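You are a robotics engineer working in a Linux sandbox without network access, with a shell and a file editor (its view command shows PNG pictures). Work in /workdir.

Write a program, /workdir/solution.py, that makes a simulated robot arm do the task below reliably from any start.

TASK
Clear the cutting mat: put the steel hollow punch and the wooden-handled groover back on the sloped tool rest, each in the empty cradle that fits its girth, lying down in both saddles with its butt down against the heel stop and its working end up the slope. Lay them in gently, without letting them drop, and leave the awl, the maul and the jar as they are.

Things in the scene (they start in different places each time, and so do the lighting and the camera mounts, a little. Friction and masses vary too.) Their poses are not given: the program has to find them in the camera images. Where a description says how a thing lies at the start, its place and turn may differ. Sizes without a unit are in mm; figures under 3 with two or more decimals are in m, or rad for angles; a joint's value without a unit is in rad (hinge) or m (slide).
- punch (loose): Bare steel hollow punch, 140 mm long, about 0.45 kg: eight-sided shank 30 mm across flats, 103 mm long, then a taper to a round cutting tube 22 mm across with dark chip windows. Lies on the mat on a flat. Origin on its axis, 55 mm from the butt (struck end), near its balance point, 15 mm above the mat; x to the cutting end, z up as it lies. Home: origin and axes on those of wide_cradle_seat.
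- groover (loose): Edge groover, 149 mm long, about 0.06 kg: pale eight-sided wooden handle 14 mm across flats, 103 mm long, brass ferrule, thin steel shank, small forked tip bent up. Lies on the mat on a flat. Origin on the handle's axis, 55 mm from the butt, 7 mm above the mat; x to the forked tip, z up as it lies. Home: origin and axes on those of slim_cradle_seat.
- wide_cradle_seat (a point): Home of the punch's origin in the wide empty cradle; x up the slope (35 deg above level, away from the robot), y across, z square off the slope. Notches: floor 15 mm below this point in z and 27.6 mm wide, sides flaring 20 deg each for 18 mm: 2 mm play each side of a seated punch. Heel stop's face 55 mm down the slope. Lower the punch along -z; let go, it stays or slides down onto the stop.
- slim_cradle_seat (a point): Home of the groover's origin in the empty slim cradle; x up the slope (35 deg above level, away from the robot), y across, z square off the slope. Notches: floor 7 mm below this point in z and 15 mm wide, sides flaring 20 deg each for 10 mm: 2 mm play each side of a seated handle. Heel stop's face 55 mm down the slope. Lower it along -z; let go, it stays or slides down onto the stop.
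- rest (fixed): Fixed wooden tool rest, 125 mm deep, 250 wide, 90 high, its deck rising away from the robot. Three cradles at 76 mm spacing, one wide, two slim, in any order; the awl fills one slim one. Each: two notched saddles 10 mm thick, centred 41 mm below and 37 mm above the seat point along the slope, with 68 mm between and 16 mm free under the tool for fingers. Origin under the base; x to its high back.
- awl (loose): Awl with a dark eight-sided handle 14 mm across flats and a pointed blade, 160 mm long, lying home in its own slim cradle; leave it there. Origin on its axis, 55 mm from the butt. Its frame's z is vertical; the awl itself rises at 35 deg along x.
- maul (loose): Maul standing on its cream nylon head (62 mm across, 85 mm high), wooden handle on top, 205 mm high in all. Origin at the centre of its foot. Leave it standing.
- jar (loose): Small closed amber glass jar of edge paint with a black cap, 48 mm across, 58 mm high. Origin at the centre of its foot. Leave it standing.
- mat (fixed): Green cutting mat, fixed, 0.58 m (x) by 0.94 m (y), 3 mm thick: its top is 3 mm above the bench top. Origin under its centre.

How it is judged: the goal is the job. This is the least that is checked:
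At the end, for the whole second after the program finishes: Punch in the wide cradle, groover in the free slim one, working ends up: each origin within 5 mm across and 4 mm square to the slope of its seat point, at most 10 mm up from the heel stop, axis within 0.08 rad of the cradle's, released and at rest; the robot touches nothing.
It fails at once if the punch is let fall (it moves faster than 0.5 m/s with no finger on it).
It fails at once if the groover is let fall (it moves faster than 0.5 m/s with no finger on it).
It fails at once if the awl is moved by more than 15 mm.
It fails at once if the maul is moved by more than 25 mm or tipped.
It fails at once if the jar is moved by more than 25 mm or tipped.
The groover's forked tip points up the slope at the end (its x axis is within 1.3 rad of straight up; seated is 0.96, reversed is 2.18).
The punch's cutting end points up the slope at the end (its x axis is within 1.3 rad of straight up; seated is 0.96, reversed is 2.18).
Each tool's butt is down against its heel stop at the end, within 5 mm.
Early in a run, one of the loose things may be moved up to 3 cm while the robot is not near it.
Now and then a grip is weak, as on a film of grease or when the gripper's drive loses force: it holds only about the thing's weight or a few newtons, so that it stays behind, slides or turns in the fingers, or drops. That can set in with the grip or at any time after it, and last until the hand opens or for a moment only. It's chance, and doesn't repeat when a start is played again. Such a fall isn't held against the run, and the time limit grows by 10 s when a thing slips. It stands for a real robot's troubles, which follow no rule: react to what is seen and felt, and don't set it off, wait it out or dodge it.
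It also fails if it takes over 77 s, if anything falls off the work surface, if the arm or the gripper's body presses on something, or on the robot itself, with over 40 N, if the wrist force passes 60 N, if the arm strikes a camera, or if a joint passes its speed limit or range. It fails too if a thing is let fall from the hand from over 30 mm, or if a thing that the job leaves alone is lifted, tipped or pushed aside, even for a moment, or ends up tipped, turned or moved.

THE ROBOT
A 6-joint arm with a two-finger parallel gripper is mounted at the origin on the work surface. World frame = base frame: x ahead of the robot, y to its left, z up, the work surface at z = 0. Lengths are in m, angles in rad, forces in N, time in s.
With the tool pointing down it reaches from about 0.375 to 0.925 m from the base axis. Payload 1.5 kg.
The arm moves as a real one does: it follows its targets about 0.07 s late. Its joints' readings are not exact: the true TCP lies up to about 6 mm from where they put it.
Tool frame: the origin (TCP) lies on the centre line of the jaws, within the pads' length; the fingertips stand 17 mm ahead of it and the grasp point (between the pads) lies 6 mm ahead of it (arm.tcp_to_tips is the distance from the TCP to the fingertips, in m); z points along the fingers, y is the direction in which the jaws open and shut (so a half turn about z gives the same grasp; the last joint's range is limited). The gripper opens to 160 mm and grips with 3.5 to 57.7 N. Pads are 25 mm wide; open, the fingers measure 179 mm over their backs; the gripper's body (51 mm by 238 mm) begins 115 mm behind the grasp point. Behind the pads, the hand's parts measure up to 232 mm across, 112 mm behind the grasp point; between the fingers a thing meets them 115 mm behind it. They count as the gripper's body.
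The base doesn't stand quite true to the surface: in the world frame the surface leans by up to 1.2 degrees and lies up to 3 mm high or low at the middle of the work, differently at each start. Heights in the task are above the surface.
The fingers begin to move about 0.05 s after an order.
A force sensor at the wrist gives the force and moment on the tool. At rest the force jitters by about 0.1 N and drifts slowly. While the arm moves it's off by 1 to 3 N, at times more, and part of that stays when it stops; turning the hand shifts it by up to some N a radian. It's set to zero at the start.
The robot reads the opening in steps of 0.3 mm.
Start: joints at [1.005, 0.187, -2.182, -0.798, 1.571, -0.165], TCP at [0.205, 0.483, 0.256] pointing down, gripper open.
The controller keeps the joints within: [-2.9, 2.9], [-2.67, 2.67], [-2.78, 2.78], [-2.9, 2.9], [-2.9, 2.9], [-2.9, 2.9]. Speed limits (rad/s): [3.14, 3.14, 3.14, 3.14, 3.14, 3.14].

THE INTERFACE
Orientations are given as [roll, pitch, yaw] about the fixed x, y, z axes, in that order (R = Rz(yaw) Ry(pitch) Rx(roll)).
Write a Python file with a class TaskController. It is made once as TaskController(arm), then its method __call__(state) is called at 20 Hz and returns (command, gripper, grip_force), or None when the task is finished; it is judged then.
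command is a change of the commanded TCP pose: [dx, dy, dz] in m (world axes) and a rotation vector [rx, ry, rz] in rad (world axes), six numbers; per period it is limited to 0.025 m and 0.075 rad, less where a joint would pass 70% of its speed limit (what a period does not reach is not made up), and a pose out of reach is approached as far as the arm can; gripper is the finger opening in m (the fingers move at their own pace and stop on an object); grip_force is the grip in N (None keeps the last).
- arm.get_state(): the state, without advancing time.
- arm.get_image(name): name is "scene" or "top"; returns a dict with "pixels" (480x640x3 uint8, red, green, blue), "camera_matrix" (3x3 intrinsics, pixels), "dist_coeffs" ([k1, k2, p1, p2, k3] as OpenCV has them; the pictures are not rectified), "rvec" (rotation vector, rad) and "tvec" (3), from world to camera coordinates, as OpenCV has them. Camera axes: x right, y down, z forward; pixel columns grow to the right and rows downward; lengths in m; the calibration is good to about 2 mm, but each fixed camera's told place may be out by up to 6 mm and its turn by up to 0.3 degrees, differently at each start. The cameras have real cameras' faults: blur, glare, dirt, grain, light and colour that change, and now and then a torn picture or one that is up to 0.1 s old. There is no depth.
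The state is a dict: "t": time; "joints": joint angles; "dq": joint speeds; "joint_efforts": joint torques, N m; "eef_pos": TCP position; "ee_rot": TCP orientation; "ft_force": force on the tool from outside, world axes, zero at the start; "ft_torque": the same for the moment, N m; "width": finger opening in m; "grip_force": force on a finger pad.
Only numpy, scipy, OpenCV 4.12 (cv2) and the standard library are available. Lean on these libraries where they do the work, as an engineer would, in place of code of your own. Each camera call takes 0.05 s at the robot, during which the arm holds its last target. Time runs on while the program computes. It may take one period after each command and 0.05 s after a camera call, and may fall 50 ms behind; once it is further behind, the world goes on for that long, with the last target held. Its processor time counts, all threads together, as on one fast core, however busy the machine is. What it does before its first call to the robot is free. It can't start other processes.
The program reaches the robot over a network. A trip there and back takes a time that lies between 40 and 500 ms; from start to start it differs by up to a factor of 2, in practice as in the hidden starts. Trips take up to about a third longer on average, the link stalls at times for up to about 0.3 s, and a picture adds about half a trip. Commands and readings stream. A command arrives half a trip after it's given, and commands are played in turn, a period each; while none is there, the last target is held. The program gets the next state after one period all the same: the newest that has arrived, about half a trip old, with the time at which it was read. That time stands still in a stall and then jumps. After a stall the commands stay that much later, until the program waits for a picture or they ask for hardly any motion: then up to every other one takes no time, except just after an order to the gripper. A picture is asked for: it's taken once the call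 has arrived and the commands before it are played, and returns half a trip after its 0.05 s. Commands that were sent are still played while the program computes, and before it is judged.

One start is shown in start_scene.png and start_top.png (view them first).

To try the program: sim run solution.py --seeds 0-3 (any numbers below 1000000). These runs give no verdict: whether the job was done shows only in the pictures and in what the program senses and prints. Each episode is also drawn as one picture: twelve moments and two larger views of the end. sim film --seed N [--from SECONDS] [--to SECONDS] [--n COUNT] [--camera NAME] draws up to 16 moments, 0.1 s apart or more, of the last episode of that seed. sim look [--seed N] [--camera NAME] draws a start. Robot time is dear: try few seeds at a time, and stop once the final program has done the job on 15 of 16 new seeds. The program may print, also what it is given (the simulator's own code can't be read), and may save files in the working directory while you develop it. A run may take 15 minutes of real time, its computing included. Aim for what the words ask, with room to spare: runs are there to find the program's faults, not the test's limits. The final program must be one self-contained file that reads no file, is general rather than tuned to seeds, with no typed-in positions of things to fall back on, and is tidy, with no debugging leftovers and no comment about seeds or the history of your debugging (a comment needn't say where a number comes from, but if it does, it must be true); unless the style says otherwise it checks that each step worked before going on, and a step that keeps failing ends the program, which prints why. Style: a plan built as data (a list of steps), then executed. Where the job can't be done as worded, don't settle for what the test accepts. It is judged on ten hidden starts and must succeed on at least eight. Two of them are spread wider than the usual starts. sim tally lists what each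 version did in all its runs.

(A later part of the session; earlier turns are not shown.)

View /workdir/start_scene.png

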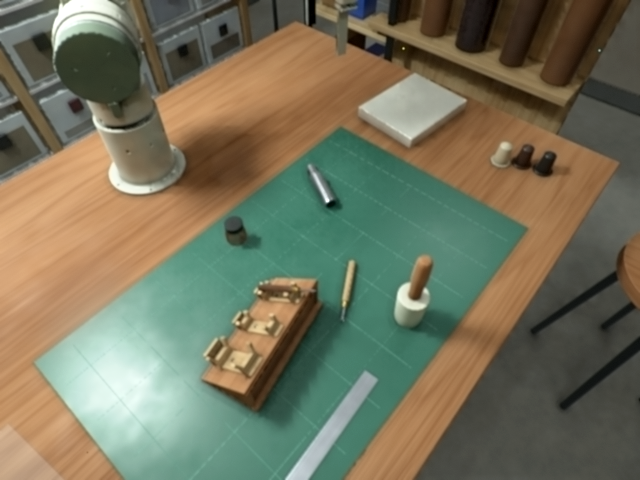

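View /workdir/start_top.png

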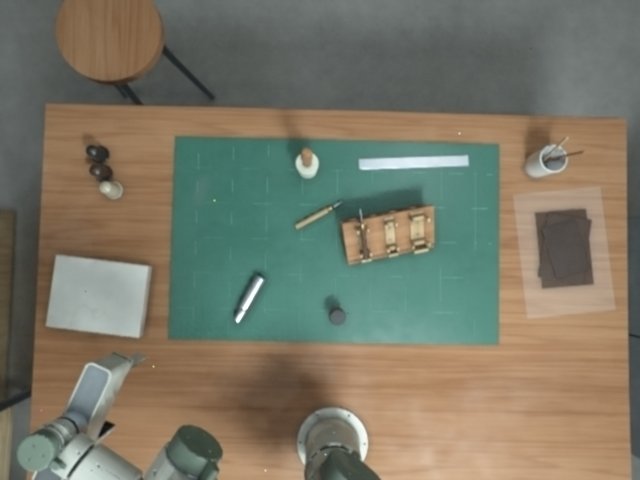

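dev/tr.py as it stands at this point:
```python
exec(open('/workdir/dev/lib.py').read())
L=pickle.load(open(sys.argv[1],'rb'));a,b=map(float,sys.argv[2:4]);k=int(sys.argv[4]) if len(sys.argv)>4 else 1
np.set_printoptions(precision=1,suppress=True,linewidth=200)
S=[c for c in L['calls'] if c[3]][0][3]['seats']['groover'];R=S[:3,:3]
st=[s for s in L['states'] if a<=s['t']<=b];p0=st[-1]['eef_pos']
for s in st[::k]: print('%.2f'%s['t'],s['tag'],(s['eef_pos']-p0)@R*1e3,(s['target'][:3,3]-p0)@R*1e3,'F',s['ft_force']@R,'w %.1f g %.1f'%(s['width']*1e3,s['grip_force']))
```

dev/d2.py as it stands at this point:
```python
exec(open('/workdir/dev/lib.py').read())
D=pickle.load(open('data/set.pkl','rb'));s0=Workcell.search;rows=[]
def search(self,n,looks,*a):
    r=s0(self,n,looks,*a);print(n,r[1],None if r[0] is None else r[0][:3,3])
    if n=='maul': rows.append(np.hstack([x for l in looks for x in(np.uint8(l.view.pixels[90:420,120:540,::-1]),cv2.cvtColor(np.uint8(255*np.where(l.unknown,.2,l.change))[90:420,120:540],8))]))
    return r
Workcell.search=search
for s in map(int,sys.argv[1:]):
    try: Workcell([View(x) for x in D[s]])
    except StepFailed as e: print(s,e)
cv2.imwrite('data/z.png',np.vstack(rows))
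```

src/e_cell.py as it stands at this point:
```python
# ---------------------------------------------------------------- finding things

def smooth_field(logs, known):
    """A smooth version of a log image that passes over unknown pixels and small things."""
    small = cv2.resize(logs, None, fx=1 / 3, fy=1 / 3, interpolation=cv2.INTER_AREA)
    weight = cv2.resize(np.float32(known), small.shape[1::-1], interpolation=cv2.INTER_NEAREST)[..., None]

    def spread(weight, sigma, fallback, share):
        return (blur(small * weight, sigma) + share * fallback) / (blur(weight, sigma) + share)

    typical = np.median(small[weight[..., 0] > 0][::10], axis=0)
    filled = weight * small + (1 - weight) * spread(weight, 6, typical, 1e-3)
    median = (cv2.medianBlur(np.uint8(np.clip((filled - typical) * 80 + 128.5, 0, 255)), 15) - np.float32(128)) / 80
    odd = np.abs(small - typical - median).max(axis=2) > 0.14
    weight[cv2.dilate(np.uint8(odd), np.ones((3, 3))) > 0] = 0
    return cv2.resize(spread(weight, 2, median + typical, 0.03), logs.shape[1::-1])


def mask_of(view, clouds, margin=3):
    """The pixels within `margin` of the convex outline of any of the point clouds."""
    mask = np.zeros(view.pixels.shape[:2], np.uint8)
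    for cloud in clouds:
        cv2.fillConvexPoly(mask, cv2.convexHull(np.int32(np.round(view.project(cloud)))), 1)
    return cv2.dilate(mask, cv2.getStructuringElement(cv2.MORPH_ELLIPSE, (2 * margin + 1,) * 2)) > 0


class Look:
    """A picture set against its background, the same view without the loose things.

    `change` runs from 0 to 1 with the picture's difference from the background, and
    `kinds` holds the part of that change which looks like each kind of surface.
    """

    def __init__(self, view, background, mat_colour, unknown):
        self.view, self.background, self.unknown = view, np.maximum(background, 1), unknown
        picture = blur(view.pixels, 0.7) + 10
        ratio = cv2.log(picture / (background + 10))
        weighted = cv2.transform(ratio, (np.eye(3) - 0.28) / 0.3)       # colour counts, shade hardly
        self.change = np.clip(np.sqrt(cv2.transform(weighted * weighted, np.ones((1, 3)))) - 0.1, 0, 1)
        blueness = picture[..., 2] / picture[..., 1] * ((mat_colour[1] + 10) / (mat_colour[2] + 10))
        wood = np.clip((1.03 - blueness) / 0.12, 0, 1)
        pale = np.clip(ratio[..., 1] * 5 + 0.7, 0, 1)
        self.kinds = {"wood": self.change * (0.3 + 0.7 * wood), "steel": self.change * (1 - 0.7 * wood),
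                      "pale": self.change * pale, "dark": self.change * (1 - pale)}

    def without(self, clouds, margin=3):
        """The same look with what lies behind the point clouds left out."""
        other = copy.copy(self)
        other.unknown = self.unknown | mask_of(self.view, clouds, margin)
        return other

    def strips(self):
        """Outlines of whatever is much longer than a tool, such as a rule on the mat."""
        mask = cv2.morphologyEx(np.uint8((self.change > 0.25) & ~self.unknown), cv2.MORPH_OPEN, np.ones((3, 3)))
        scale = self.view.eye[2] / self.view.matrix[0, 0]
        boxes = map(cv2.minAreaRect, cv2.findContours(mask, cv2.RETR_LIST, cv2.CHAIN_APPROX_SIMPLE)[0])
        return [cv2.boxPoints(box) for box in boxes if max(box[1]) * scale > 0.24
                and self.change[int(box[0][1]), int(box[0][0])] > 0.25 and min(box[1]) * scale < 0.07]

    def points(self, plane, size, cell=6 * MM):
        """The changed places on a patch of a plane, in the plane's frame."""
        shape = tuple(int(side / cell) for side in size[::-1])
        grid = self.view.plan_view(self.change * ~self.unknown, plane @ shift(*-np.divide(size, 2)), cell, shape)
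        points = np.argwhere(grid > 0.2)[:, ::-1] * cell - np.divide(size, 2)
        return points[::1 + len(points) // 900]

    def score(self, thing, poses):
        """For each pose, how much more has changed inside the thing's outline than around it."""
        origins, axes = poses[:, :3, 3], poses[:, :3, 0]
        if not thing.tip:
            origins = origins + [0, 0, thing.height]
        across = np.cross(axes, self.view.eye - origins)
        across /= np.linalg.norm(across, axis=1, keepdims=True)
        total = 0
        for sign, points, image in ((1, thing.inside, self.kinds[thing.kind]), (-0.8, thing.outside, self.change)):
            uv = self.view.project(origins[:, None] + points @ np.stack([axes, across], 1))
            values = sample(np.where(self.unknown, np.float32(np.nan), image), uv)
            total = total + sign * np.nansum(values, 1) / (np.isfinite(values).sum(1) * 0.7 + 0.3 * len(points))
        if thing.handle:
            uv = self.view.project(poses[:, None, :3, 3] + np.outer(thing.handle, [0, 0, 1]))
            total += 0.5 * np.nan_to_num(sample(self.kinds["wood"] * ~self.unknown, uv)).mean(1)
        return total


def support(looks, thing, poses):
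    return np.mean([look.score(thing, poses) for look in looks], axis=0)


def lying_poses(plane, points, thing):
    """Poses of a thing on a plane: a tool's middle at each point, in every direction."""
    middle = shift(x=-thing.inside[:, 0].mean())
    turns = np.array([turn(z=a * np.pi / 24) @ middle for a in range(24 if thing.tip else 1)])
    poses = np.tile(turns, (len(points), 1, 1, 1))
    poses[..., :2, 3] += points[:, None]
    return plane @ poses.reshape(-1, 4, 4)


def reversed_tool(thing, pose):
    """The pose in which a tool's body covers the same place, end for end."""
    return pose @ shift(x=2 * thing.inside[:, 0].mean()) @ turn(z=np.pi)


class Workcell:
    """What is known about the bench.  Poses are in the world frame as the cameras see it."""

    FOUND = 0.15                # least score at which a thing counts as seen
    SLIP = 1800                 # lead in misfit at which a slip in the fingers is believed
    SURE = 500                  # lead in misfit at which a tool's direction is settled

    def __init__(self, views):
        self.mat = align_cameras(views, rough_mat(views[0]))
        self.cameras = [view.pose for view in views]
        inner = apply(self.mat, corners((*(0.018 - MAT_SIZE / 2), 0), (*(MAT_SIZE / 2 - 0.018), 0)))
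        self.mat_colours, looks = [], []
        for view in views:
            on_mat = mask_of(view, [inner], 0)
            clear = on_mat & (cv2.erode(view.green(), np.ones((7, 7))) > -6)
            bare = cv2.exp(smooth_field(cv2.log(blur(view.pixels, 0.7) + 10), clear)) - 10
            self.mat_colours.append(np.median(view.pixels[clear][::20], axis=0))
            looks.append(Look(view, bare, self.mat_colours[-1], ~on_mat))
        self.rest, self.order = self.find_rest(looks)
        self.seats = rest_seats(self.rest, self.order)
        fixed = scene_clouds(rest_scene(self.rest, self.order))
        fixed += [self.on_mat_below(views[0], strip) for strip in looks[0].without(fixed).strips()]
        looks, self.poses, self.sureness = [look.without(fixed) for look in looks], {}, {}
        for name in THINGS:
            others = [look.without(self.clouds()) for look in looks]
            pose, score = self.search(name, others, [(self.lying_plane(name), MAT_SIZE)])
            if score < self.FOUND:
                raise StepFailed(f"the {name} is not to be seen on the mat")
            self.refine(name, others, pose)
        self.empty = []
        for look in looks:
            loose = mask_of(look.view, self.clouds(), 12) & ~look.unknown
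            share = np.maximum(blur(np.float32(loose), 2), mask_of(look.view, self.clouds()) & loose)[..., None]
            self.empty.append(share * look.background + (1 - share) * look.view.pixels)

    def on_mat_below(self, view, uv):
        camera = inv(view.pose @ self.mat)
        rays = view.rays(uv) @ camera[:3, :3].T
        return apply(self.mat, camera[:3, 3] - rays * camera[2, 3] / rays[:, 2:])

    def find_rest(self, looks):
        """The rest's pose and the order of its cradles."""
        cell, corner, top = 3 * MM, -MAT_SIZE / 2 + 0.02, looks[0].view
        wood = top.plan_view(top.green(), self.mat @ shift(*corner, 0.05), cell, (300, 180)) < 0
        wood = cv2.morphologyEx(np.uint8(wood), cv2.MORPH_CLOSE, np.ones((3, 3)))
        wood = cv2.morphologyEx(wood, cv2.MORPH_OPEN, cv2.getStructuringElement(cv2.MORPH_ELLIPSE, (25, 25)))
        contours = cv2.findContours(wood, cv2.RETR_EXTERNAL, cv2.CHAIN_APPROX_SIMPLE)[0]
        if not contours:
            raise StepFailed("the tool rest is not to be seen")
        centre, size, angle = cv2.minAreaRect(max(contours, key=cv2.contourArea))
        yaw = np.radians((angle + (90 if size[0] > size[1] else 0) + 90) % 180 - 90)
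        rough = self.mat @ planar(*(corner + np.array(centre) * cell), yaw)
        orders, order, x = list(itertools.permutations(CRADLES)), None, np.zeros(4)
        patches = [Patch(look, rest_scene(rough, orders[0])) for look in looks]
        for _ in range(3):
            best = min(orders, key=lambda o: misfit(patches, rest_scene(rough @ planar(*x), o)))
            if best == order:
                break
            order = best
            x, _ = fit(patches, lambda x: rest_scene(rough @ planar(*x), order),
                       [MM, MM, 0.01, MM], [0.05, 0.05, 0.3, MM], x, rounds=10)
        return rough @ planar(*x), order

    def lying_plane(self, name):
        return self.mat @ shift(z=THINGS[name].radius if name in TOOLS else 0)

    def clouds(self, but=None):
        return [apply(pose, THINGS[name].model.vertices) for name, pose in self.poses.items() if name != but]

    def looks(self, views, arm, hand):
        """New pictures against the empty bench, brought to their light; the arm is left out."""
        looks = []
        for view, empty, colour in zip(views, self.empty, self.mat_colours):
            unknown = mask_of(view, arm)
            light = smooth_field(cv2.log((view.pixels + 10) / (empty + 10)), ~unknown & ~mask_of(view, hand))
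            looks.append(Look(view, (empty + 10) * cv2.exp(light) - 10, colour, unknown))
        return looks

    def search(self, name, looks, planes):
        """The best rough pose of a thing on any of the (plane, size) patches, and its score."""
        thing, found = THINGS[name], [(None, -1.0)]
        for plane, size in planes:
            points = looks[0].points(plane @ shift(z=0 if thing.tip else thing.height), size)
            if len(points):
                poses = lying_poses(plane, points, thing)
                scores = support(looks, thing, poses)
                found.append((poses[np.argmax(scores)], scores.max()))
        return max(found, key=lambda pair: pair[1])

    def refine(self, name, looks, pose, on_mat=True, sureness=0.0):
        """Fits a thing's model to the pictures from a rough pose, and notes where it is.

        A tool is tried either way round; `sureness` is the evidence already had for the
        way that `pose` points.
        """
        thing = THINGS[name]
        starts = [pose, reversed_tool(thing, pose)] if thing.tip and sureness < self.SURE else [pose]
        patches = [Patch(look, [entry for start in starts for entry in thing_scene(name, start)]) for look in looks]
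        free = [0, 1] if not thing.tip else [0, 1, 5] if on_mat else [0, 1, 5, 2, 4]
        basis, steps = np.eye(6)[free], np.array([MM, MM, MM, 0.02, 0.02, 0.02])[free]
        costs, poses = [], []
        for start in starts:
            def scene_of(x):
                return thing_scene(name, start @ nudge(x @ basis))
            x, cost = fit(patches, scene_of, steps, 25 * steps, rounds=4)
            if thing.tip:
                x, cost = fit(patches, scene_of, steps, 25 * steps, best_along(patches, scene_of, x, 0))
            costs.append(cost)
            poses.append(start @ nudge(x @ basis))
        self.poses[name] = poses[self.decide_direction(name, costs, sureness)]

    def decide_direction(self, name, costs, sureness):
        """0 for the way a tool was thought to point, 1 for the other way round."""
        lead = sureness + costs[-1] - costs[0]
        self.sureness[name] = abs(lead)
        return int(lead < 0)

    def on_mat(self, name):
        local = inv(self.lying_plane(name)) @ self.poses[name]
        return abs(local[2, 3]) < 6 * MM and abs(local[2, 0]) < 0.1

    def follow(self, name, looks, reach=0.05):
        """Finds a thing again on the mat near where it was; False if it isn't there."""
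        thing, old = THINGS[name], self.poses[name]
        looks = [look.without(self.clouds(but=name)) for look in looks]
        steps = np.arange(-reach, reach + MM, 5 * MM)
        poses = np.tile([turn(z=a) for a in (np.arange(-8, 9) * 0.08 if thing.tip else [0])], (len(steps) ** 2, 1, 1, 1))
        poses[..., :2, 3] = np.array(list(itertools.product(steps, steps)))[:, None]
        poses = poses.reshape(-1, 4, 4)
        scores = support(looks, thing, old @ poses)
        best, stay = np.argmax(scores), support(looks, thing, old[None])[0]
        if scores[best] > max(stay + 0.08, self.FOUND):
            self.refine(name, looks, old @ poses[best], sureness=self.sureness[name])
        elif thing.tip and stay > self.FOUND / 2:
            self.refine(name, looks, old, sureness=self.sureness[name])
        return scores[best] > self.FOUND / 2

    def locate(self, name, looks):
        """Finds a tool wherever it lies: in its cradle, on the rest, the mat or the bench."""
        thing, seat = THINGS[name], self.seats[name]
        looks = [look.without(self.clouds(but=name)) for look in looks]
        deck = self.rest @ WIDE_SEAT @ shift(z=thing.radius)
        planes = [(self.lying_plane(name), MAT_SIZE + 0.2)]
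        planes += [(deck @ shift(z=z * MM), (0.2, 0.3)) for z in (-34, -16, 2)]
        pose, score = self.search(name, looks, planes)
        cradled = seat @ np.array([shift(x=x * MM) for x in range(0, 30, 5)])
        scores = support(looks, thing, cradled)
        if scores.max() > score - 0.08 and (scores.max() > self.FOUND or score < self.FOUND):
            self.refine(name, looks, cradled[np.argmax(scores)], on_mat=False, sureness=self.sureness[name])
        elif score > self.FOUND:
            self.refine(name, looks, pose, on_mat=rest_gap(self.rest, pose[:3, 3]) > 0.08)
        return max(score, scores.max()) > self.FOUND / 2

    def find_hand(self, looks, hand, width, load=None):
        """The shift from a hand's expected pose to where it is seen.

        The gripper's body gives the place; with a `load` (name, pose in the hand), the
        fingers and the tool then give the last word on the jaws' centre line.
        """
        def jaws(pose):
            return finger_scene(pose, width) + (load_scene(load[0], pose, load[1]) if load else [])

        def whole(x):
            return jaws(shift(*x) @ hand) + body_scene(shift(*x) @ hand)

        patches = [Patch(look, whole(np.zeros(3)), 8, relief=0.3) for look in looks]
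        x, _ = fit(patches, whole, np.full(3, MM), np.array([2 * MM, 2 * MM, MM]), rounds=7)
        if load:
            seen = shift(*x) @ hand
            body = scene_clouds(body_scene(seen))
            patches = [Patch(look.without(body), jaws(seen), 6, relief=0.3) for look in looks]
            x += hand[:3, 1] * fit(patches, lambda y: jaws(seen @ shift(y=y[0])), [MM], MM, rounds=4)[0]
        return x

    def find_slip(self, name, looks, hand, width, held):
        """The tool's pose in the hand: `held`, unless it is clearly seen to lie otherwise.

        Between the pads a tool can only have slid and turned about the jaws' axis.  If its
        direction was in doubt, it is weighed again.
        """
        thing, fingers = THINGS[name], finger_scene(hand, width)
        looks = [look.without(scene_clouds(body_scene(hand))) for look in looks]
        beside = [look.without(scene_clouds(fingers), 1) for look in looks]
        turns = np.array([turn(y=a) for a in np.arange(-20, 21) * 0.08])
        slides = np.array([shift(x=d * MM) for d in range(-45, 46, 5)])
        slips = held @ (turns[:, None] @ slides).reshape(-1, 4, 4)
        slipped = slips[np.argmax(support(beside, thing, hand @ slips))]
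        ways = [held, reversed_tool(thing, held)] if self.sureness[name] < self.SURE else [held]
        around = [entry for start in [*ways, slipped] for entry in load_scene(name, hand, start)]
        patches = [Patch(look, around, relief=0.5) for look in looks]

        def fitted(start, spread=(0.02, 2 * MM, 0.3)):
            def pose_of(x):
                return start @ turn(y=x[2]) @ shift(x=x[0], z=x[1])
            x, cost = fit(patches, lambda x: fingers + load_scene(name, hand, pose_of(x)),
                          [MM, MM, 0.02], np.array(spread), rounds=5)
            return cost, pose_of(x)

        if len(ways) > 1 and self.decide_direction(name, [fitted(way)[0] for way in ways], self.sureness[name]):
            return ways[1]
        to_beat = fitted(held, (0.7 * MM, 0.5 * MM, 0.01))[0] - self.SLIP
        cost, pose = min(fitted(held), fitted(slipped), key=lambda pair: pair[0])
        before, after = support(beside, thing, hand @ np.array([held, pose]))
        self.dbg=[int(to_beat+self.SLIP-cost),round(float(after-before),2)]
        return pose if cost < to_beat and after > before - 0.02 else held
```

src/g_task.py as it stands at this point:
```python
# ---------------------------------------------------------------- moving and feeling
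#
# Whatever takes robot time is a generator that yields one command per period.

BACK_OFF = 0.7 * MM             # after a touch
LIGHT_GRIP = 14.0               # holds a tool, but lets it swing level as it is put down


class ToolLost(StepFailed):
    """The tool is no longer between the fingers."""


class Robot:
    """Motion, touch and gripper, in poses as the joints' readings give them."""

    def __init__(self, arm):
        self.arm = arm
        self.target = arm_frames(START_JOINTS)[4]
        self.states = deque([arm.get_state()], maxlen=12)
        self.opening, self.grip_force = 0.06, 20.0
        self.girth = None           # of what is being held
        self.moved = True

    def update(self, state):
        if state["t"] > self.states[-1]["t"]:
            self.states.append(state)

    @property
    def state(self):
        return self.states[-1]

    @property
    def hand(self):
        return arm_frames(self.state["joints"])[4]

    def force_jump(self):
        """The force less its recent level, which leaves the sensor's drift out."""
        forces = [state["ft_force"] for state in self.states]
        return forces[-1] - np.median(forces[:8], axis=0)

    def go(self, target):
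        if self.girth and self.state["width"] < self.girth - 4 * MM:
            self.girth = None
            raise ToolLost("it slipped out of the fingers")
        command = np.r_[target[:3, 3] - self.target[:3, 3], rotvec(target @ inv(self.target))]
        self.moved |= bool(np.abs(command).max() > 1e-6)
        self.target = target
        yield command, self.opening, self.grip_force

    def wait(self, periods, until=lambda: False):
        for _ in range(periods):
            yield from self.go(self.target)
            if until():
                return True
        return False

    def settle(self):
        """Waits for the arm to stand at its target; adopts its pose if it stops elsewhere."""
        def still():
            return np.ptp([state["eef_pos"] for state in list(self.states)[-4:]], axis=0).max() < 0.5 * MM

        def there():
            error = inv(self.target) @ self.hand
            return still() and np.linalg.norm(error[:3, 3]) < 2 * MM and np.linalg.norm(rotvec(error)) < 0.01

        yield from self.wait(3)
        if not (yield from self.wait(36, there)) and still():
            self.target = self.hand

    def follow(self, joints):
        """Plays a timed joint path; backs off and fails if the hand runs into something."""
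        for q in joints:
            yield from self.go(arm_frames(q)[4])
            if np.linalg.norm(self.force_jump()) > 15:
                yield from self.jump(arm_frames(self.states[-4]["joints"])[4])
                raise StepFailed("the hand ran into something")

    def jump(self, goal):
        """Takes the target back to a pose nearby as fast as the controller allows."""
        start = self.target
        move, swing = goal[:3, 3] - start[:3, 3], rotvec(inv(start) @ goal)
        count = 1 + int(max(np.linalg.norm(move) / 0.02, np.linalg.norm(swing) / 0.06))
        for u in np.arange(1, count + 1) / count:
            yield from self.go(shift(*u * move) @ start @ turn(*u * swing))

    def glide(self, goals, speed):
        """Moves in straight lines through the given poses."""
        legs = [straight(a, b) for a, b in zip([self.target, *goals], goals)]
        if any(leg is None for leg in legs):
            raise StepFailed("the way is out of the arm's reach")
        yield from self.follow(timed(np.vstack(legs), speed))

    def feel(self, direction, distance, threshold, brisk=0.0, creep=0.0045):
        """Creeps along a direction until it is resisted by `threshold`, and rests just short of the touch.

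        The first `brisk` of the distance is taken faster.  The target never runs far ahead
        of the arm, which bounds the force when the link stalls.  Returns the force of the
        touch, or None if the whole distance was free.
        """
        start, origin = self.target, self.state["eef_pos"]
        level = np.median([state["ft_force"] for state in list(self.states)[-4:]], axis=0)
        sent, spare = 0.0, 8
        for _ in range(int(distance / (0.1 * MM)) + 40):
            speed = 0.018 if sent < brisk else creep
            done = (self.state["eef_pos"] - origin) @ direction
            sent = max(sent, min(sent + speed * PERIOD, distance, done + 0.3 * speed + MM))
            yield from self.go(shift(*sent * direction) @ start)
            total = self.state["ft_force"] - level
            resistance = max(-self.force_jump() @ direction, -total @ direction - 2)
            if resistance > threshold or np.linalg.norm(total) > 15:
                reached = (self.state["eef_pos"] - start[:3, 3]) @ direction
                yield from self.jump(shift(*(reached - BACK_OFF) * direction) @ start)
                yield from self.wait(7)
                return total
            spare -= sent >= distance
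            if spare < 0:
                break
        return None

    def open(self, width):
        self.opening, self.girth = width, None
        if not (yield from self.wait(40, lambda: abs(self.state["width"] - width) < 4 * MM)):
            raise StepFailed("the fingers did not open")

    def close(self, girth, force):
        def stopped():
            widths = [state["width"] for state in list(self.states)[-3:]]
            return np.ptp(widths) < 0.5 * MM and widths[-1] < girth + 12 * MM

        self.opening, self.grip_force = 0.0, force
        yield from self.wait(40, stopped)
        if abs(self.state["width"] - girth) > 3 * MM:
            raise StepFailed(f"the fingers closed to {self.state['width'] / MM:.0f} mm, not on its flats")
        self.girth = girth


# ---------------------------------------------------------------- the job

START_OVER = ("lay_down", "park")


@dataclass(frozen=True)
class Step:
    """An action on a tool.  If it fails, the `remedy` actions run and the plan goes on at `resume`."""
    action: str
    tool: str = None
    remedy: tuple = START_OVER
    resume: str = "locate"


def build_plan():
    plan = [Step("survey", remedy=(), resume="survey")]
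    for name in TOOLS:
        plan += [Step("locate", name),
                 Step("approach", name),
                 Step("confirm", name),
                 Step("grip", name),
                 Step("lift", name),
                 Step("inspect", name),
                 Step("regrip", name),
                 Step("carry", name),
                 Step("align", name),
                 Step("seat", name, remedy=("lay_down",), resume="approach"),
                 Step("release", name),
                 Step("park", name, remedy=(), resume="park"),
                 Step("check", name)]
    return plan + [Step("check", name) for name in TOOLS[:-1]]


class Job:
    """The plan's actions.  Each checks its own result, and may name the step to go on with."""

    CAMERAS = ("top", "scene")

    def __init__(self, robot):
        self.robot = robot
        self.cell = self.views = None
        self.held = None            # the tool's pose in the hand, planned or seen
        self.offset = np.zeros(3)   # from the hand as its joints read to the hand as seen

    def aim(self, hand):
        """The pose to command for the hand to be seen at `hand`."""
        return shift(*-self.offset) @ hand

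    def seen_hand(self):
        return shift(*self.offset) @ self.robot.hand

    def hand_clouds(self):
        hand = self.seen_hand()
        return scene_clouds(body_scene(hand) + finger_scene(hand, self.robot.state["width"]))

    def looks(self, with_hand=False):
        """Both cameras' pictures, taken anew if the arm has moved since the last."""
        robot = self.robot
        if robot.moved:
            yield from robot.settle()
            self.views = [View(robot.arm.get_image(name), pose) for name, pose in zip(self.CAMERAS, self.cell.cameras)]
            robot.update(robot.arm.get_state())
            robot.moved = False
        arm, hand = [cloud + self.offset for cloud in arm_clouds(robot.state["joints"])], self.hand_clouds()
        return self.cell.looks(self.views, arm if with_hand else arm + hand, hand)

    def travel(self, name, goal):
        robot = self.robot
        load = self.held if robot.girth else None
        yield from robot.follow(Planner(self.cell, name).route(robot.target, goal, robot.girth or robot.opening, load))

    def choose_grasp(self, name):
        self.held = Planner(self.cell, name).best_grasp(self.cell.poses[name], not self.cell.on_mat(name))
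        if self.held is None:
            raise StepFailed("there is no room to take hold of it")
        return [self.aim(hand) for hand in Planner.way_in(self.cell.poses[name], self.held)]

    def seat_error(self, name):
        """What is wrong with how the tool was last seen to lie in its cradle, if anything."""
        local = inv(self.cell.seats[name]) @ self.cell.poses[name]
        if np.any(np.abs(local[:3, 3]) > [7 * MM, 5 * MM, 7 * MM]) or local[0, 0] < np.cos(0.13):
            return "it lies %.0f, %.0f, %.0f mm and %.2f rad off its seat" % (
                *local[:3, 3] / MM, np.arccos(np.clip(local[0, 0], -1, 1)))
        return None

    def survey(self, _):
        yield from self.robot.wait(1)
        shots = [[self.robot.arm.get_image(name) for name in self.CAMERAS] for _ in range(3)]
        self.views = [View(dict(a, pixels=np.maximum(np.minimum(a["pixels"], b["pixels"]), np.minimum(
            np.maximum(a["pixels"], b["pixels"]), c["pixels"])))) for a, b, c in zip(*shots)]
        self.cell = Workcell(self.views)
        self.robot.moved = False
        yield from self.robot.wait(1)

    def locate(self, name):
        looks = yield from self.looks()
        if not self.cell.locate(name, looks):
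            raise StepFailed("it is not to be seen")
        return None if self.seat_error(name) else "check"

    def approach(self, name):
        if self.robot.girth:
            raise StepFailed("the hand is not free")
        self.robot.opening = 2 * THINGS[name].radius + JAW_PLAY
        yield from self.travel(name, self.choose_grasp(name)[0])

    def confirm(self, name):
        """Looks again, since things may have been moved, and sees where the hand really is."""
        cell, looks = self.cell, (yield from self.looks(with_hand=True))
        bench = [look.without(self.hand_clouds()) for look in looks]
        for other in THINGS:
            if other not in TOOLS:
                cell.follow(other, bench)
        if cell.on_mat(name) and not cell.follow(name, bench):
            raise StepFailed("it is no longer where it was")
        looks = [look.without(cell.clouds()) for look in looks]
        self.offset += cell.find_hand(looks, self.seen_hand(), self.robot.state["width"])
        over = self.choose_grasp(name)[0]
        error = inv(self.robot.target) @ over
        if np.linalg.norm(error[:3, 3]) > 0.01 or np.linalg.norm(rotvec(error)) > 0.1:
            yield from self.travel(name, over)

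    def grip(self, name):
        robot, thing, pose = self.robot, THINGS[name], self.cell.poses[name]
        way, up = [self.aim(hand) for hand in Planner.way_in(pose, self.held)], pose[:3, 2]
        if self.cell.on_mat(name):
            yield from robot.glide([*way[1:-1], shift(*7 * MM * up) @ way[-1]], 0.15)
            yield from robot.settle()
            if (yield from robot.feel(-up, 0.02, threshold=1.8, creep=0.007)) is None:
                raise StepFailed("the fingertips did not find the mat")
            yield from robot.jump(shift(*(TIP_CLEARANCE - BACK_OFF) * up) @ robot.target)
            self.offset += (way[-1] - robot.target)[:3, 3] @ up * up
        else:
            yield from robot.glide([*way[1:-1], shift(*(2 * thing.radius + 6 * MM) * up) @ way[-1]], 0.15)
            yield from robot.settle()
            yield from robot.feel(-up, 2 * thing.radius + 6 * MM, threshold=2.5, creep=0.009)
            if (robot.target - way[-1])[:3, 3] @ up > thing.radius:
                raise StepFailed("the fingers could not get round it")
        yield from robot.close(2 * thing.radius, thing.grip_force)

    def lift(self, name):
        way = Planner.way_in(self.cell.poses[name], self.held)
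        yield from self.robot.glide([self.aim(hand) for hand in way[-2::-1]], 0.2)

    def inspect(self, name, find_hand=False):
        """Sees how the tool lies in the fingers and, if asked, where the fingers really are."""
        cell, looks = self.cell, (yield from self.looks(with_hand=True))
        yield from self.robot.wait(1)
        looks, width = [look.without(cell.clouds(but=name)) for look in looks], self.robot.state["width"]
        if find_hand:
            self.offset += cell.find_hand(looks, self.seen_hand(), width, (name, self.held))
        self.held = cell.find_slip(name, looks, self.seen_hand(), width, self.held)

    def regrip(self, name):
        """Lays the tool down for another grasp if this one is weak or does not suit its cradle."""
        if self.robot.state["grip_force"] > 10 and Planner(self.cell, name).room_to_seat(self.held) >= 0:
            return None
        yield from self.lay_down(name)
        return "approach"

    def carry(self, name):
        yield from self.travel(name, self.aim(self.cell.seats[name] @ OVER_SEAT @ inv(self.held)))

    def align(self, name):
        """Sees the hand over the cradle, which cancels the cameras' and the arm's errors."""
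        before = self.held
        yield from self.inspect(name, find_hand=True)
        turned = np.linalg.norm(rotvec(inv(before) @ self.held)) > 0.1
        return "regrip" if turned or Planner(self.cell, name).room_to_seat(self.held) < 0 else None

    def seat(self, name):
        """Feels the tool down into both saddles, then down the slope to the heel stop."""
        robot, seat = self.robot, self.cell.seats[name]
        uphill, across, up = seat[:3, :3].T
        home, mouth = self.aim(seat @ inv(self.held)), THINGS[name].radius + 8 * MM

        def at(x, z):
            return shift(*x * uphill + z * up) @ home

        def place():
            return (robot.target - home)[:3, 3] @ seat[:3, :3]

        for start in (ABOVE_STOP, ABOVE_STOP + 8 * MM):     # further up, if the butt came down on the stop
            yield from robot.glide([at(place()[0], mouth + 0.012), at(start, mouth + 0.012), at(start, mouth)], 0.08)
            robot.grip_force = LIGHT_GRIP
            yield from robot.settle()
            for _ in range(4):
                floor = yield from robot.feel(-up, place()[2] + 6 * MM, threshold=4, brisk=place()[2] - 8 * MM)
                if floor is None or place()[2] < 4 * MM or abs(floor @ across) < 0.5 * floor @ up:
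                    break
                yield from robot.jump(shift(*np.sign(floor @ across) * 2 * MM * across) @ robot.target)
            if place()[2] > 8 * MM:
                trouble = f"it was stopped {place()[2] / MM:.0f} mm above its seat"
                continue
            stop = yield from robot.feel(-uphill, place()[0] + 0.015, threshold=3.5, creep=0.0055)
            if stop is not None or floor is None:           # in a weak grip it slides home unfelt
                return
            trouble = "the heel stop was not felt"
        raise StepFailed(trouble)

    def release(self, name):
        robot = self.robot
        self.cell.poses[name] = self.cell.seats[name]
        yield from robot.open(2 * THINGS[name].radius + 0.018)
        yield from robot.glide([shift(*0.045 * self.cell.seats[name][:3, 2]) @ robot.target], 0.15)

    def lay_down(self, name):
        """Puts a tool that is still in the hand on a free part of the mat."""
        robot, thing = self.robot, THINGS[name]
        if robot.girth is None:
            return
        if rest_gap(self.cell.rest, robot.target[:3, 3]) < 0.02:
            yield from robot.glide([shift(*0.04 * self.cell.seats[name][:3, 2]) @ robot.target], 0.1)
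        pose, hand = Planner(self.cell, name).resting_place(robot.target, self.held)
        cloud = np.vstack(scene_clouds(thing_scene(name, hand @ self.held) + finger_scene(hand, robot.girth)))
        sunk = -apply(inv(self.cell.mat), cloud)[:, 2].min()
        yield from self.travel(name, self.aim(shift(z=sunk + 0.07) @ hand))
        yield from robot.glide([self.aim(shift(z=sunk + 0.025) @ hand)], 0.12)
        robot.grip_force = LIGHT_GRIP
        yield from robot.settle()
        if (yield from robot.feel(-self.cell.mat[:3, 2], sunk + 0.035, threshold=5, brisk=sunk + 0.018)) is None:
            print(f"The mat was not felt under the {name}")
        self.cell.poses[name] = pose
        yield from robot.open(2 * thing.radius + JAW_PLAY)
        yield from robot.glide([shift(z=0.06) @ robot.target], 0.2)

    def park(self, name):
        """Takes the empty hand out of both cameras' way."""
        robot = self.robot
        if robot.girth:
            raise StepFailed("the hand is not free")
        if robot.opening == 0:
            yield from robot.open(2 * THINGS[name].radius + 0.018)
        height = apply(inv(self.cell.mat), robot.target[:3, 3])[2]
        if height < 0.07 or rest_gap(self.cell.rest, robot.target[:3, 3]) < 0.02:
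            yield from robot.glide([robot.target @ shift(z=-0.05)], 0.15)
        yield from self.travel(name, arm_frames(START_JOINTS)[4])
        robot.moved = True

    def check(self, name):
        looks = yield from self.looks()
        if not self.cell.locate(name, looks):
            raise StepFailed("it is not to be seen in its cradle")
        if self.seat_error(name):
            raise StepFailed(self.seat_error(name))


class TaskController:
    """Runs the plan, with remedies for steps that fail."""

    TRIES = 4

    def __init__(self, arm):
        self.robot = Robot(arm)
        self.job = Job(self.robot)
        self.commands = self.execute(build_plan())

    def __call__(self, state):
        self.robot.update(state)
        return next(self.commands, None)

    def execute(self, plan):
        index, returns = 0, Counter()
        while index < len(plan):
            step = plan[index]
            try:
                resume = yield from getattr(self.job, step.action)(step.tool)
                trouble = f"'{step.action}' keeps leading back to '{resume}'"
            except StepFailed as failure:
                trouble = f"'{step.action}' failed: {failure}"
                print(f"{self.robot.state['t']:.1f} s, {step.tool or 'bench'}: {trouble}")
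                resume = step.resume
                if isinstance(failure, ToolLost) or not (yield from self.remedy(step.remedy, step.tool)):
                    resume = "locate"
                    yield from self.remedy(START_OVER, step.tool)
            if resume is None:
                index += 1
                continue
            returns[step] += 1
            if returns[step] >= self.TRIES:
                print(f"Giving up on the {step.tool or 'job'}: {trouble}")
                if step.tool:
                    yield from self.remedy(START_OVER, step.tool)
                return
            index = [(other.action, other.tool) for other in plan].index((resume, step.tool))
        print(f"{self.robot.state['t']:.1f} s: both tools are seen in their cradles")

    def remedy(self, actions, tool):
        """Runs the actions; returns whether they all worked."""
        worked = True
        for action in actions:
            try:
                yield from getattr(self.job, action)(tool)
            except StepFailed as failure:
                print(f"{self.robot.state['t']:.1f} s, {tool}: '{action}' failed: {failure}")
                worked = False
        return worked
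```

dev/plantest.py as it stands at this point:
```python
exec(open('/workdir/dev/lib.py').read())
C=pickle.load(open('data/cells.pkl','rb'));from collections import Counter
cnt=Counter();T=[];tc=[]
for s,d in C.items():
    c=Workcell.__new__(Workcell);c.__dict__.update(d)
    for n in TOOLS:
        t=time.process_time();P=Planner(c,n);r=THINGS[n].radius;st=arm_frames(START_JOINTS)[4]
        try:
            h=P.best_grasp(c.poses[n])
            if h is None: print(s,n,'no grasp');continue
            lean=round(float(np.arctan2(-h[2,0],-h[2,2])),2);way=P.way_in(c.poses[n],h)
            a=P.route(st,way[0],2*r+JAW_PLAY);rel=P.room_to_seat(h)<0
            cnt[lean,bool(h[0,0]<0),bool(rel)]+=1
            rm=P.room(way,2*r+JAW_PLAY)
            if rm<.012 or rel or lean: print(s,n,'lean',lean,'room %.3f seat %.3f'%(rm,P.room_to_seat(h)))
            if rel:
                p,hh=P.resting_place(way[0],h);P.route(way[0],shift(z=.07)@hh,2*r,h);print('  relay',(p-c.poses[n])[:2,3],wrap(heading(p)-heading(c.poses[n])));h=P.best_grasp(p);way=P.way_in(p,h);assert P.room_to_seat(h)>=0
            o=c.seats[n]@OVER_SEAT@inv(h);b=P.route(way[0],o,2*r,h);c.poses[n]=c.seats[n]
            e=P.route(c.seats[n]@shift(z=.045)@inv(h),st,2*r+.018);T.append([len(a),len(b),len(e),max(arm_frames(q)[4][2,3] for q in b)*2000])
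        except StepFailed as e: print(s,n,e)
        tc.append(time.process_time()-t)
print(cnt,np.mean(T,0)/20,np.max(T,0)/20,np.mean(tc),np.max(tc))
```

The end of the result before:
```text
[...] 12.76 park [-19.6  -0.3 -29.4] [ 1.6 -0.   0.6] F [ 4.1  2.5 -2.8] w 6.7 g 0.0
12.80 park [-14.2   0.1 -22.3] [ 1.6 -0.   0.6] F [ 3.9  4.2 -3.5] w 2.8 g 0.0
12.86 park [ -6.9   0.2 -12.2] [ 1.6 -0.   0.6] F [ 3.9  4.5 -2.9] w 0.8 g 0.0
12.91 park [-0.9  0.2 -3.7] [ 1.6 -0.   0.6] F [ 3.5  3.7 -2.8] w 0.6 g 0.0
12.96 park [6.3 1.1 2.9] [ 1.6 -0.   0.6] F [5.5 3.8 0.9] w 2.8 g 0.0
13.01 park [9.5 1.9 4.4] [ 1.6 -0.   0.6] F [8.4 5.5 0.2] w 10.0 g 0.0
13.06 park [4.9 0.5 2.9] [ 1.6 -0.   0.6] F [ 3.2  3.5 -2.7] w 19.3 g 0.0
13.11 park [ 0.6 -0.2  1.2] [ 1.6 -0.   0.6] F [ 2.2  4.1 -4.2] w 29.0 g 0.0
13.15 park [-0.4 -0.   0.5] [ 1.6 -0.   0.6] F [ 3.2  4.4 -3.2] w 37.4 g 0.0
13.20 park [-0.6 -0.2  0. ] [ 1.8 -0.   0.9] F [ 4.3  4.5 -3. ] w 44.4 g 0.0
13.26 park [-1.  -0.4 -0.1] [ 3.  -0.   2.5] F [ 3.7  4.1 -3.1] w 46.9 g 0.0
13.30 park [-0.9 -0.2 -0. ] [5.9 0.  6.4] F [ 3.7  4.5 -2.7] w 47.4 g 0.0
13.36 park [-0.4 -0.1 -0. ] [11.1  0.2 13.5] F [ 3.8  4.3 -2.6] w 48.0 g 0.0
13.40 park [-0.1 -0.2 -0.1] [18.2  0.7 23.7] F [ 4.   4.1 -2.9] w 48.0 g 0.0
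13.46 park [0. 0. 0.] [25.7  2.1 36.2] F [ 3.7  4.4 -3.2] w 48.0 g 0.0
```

```bash
cd /workdir && export OPENBLAS_NUM_THREADS=1; cat > dev/foll.py <<'E'
exec(open('/workdir/dev/lib.py').read())
from multiprocessing import Pool
def one(fn):
  L=load(fn);c=L['cell'];txt=[fn];ims=[]
  for call in L['calls']:
    n,t,i,d,held,off=call
    if n=='confirm' and i+1<len(L['shots']):
      looks,hand,st=looks_at(L,call,True);looks=[l.without(scene_clouds(body_scene(shift(*off)@hand))).without(c.clouds(but=t)) for l in looks]
      true=c.poses[t];s=t
      for e in (np.eye(4),shift(x=.008),shift(x=-.008),shift(x=.015),shift(y=.005),shift(y=.01)):
        old=true@e;t0=time.process_time();c.refine(t,looks,old,sureness=1e4);new=c.poses[t]
        P=[Patch(l,thing_scene(t,old)+thing_scene(t,new)) for l in looks]
        s+=' | %s g%d s%.2f'%(np.round((inv(true)@new)[:2,3]*1e3),misfit(P,thing_scene(t,old))-misfit(P,thing_scene(t,new)),np.diff(support(looks,THINGS[t],np.array([old,true])))[0])
        if e[0,3]==e[1,3]==0: ims.append(np.hstack([show(p,thing_scene(t,x),200) for p in P for x in(old,new)]))
      txt.append(s)
  return txt,ims
with Pool(4) as p: R=p.map(one,sys.argv[1:])
for x in R: print('\n  '.join(x[0]))
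cv2.imwrite('data/z.png',np.vstack([i for x in R[:2] for i in x[1]]))
E
python dev/foll.py data/s20.pkl data/s6.pkl data/s4.pkl data/r3.pkl
```

View /workdir/data/z.png

```text
data/s20.pkl
  punch | [0. 1.] g107 s0.00 | [1. 0.] g3373 s0.02 | [-0.  1.] g1354 s-0.04 | [0. 0.] g4710 s0.05 | [0. 1.] g670 s0.05 | [0. 1.] g5729 s0.15
  groover | [-12.   0.] g243 s0.00 | [-12.  -1.] g1126 s-0.03 | [-25.  -1.] g183 s0.02 | [-12.  -1.] g2431 s-0.01 | [-12.  -0.] g1381 s0.01 | [-12.  -1.] g5923 s0.20
data/s6.pkl
  punch | [-0. -0.] g40 s0.00 | [-0. -0.] g1050 s0.05 | [-1. -0.] g1445 s-0.01 | [-0. -0.] g1834 s0.08 | [-1.  4.] g236 s0.06 | [-0. -0.] g2691 s0.19
  groover | [ 0. -1.] g68 s0.00 | [ 0. -1.] g2191 s0.15 | [ 0. -1.] g1949 s0.02 | [ 0. -1.] g4304 s0.34 | [ 0. -1.] g4228 s-0.00 | [ 0. -1.] g10360 s0.13
data/s4.pkl
  punch | [ 0. -0.] g24 s0.00 | [-0. -1.] g1747 s0.07 | [1. 0.] g1919 s0.01 | [ 0. -1.] g3212 s0.09 | [1. 0.] g726 s-0.09 | [1. 1.] g4749 s-0.07
  punch | [ 0. -1.] g20 s0.00 | [ 0. -1.] g1840 s0.08 | [ 0. -1.] g1827 s0.03 | [ 1. -2.] g3338 s0.11 | [1. 0.] g833 s-0.05 | [ 0. -1.] g5141 s-0.02
  groover | [0. 0.] g0 s0.00 | [-1. -0.] g1104 s0.01 | [-1. -0.] g882 s0.07 | [-0. -0.] g2391 s0.09 | [-1. -0.] g3437 s0.02 | [-1. -0.] g9022 s0.20
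data/r3.pkl
  punch | [ 0. -0.] g18 s0.00 | [ 0. -0.] g1103 s0.03 | [-0. -1.] g2341 s0.00 | [-0.  0.] g944 s0.04 | [0. 0.] g2907 s0.10 | [ 0. -0.] g10300 s0.22
  groover | [-0.  0.] g36 s0.00 | [0. 0.] g1301 s0.05 | [-0.  0.] g1123 s0.10 | [-0.  0.] g2930 s0.11 | [ 0. -0.] g2881 s0.00 | [-0.  0.] g9220 s0.17
```

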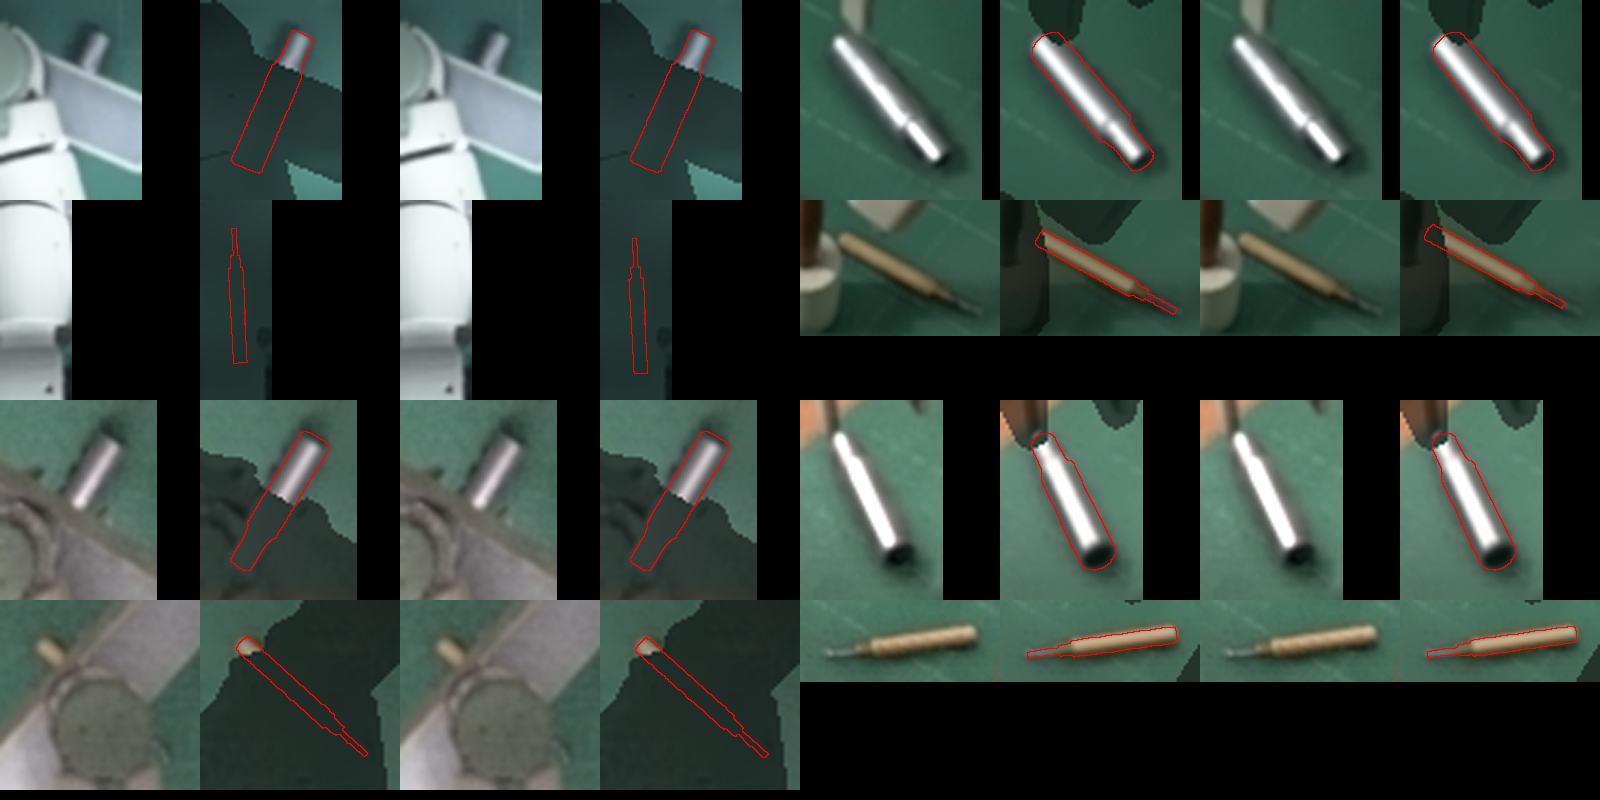

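```bash
cd /workdir && export OPENBLAS_NUM_THREADS=1; cat > dev/sub.py <<'E'
def sub(p,pairs):
    s=open(p).read()
    for a,b in pairs:
        if isinstance(a,tuple):
            i=s.index(a[0]);j=s.index(a[1],i);s=s[:i]+b+s[j:]
        else:
            assert a in s,a;s=s.replace(a,b)
    open(p,'w').write(s)
E
python - <<'E'
exec(open('dev/sub.py').read())
sub('src/e_cell.py',[
(("    def follow(self","    def locate("),'''    def follow(self, name, looks, closely=False):
        """Notes it if a thing on the mat has clearly moved; False if it is seen to be gone.

        Only `closely` does a move of a few millimetres show.
        """
        thing, old = THINGS[name], self.poses[name]
        looks = [look.without(self.clouds(but=name)) for look in looks]
        steps, angles = np.arange(-8, 9) * 5 * MM, np.arange(-7, 8) * 0.08 if thing.tip else [0]
        poses = np.tile([turn(z=angle) for angle in angles], (len(steps) ** 2, 1, 1, 1))
        poses[..., :2, 3] = np.array(list(itertools.product(steps, steps)))[:, None]
        poses = old @ poses.reshape(-1, 4, 4)
        scores = support(looks, thing, poses)
        moved = scores.max() > max(support(looks, thing, old[None])[0] + 0.08, self.FOUND)
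        if moved or closely:
            self.refine(name, looks, poses[np.argmax(scores)] if moved else old, sureness=self.sureness[name])
            new = self.poses[name]
            patches = [Patch(look, thing_scene(name, old) + thing_scene(name, new)) for look in looks]
            gain = misfit(patches, thing_scene(name, old)) - misfit(patches, thing_scene(name, new))
            if gain < self.SURE and old[:3, 0] @ new[:3, 0] > 0:
                self.poses[name] = old
        outlines = [mask_of(look.view, scene_clouds(thing_scene(name, old)), 0) for look in looks]
        hidden = np.mean([look.unknown[outline].mean() for look, outline in zip(looks, outlines)])
        return scores.max() > self.FOUND / 2 or hidden > 0.7

'''),
("at which a tool's direction is settled","at which a direction or a move is believed"),
("abs(local[2, 3]) < 6 * MM and","abs(local[2, 3]) < 6 * MM and")])
sub('src/g_task.py',[
(("        for other in THINGS:\n","        looks = [look.without(cell.clouds())"),'''        for other in filter(cell.on_mat, THINGS):
            if not cell.follow(other, bench, closely=other == name) and other == name:
                raise StepFailed("it is no longer where it was")
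''')])
E
cat > dev/hov.py <<'E'
exec(open('/workdir/dev/lib.py').read())
C=pickle.load(open('data/cells.pkl','rb'));G=[]
for s,d in C.items():
    c=Workcell.__new__(Workcell);c.__dict__.update(d);n='punch';P=Planner(c,n);h=P.best_grasp(c.poses[n]);w=P.way_in(c.poses[n],h)
    G.append((round(P.gaps([joints_for(w[0])],.062)['maul'][0]*1e3),s))
print(sorted(G)[:20])
for k in ('punch','groover','maul','jar'):
    p=np.array([d['poses'][k][:2,3] for d in C.values()]);print(k,p.min(0),p.max(0))
p=np.array([[*d['rest'][:2,3],heading(d['rest'])] for d in C.values()]);print(p.min(0),p.max(0))
E
python dev/hov.py; python dev/plantest.py; sim look --help; sim run --help
```

```text
[(17, 110), (21, 3), (21, 112), (24, 4), (24, 29), (24, 53), (24, 98), (26, 44), (26, 93), (28, 7), (28, 26), (28, 64), (34, 118), (39, 49), (59, 69), (61, 16), (67, 9), (68, 54), (75, 20), (75, 42)]
punch [0.36 0.03] [0.68 0.43]
groover [0.35 0.03] [0.66 0.41]
maul [0.61 0.03] [0.8  0.23]
jar [ 0.32 -0.09] [0.52 0.18]
[ 0.53 -0.21 -0.25] [ 0.62 -0.13  0.24]
1 groover lean 0.15 room 0.216 seat 0.043
2 punch lean 0.15 room 0.030 seat 0.035
2 groover lean 0.15 room 0.125 seat 0.036
3 punch lean 0.6 room 0.007 seat 0.077
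6 groover lean 0.3 room 0.017 seat 0.035
7 punch lean 0.15 room 0.019 seat 0.102
8 groover lean 0.15 room 0.205 seat 0.036
11 punch lean 0.15 room 0.094 seat 0.035
11 groover lean 0.15 room 0.188 seat 0.043
12 punch lean 0.15 room 0.099 seat 0.035
12 groover lean 0.15 room 0.196 seat 0.043
18 punch lean 0.15 room 0.194 seat 0.035
19 groover lean -0.0 room 0.183 seat -1.000
  relay [-0.02  0.  ] -0.500000000012673
20 groover lean 0.3 room 0.021 seat 0.035
25 groover lean 0.15 room 0.060 seat 0.036
26 punch lean 0.15 room 0.013 seat 0.035
29 punch lean 0.0 room 0.011 seat 0.035
29 punch there is no clear path
32 punch lean 0.15 room 0.139 seat 0.035
32 groover lean 0.15 room 0.013 seat 0.036
33 punch lean 0.15 room 0.058 seat 0.102
33 groover lean 0.3 room 0.026 seat 0.035
34 punch lean 0.15 room 0.073 seat 0.035
36 punch lean 0.15 room 0.151 seat 0.035
37 punch lean 0.0 room 0.005 seat 0.035
38 punch lean 0.0 room 0.012 seat 0.035
39 groover lean -0.15 room 0.002 seat -1.000
  relay [-0.05  0.  ] -1.0000000039638106
44 punch lean 0.15 room 0.014 seat 0.101
50 groover lean 0.15 room 0.012 seat 0.036
51 groover lean 0.15 room 0.016 seat 0.036
53 groover lean 0.0 room 0.004 seat 0.036
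54 groover lean 0.15 room 0.024 seat 0.043
58 punch lean 0.15 room 0.078 seat 0.035
58 groover lean 0.15 room 0.074 seat 0.036
60 punch lean 0.15 room 0.122 seat 0.035
63 groover lean 0.0 room 0.007 seat 0.036
64 punch lean 0.15 room 0.011 seat 0.035
65 punch lean -0.0 room 0.018 seat -1.000
  relay [ 0.05 -0.04] 0.0
65 groover lean 0.15 room 0.120 seat 0.036
67 groover lean 0.15 room 0.151 seat 0.036
70 punch lean 0.15 room 0.074 seat 0.102
70 groover lean -0.3 room 0.009 seat 0.035
71 groover lean 0.15 room 0.138 seat 0.036
75 groover lean 0.15 room 0.092 seat 0.036
81 groover lean 0.6 room 0.011 seat 0.043
83 punch lean 0.15 room 0.042 seat 0.102
85 punch lean 0.15 room 0.039 seat 0.035
86 groover lean 0.3 room 0.017 seat 0.043
87 groover lean 0.15 room 0.228 seat 0.043
88 punch lean 0.3 room 0.062 seat 0.062
90 groover lean 0.15 room 0.125 seat 0.036
91 groover lean 0.15 room 0.066 seat 0.036
93 punch lean 0.3 room 0.012 seat 0.096
94 punch lean 0.15 room 0.040 seat 0.102
94 groover lean 0.15 room 0.075 seat 0.036
95 groover lean 0.45 room 0.025 seat 0.035
99 groover lean 0.15 room 0.013 seat 0.036
102 punch lean 0.15 room 0.088 seat 0.035
102 groover lean 0.15 room 0.059 seat 0.036
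105 punch lean 0.15 room 0.086 seat 0.035
106 punch lean 0.0 room 0.011 seat 0.035
107 groover lean 0.15 room 0.019 seat 0.036
110 punch lean 0.6 room 0.003 seat 0.035
111 punch lean 0.15 room 0.102 seat 0.102
112 punch lean 0.15 room 0.011 seat 0.035
112 groover lean 0.15 room 0.114 seat 0.036
113 punch lean 0.3 room 0.141 seat 0.035
116 punch lean 0.3 room 0.018 seat 0.060
Counter({(0.0, False, False): 168, (0.15, False, False): 42, (-0.0, True, False): 11, (0.3, False, False): 7, (0.6, False, False): 3, (0.15, True, False): 3, (-0.0, True, True): 2, (-0.15, False, True): 1, (-0.3, True, False): 1, (0.3, True, False): 1, (0.45, False, False): 1}) [ 1.82  2.23  2.46 20.65] [ 3.45  3.8   3.8  32.52] 0.05458885147499996 0.1672108759999995
usage: sim look [-h] [--seed SEED] [--camera CAMERA]

options:
  -h, --help       show this help message and exit
  --seed SEED
  --camera CAMERA
usage: sim run [-h] [--seeds SEEDS] [--film] program

positional arguments:
  program

options:
  -h, --help     show this help message and exit
  --seeds SEEDS
  --film
```

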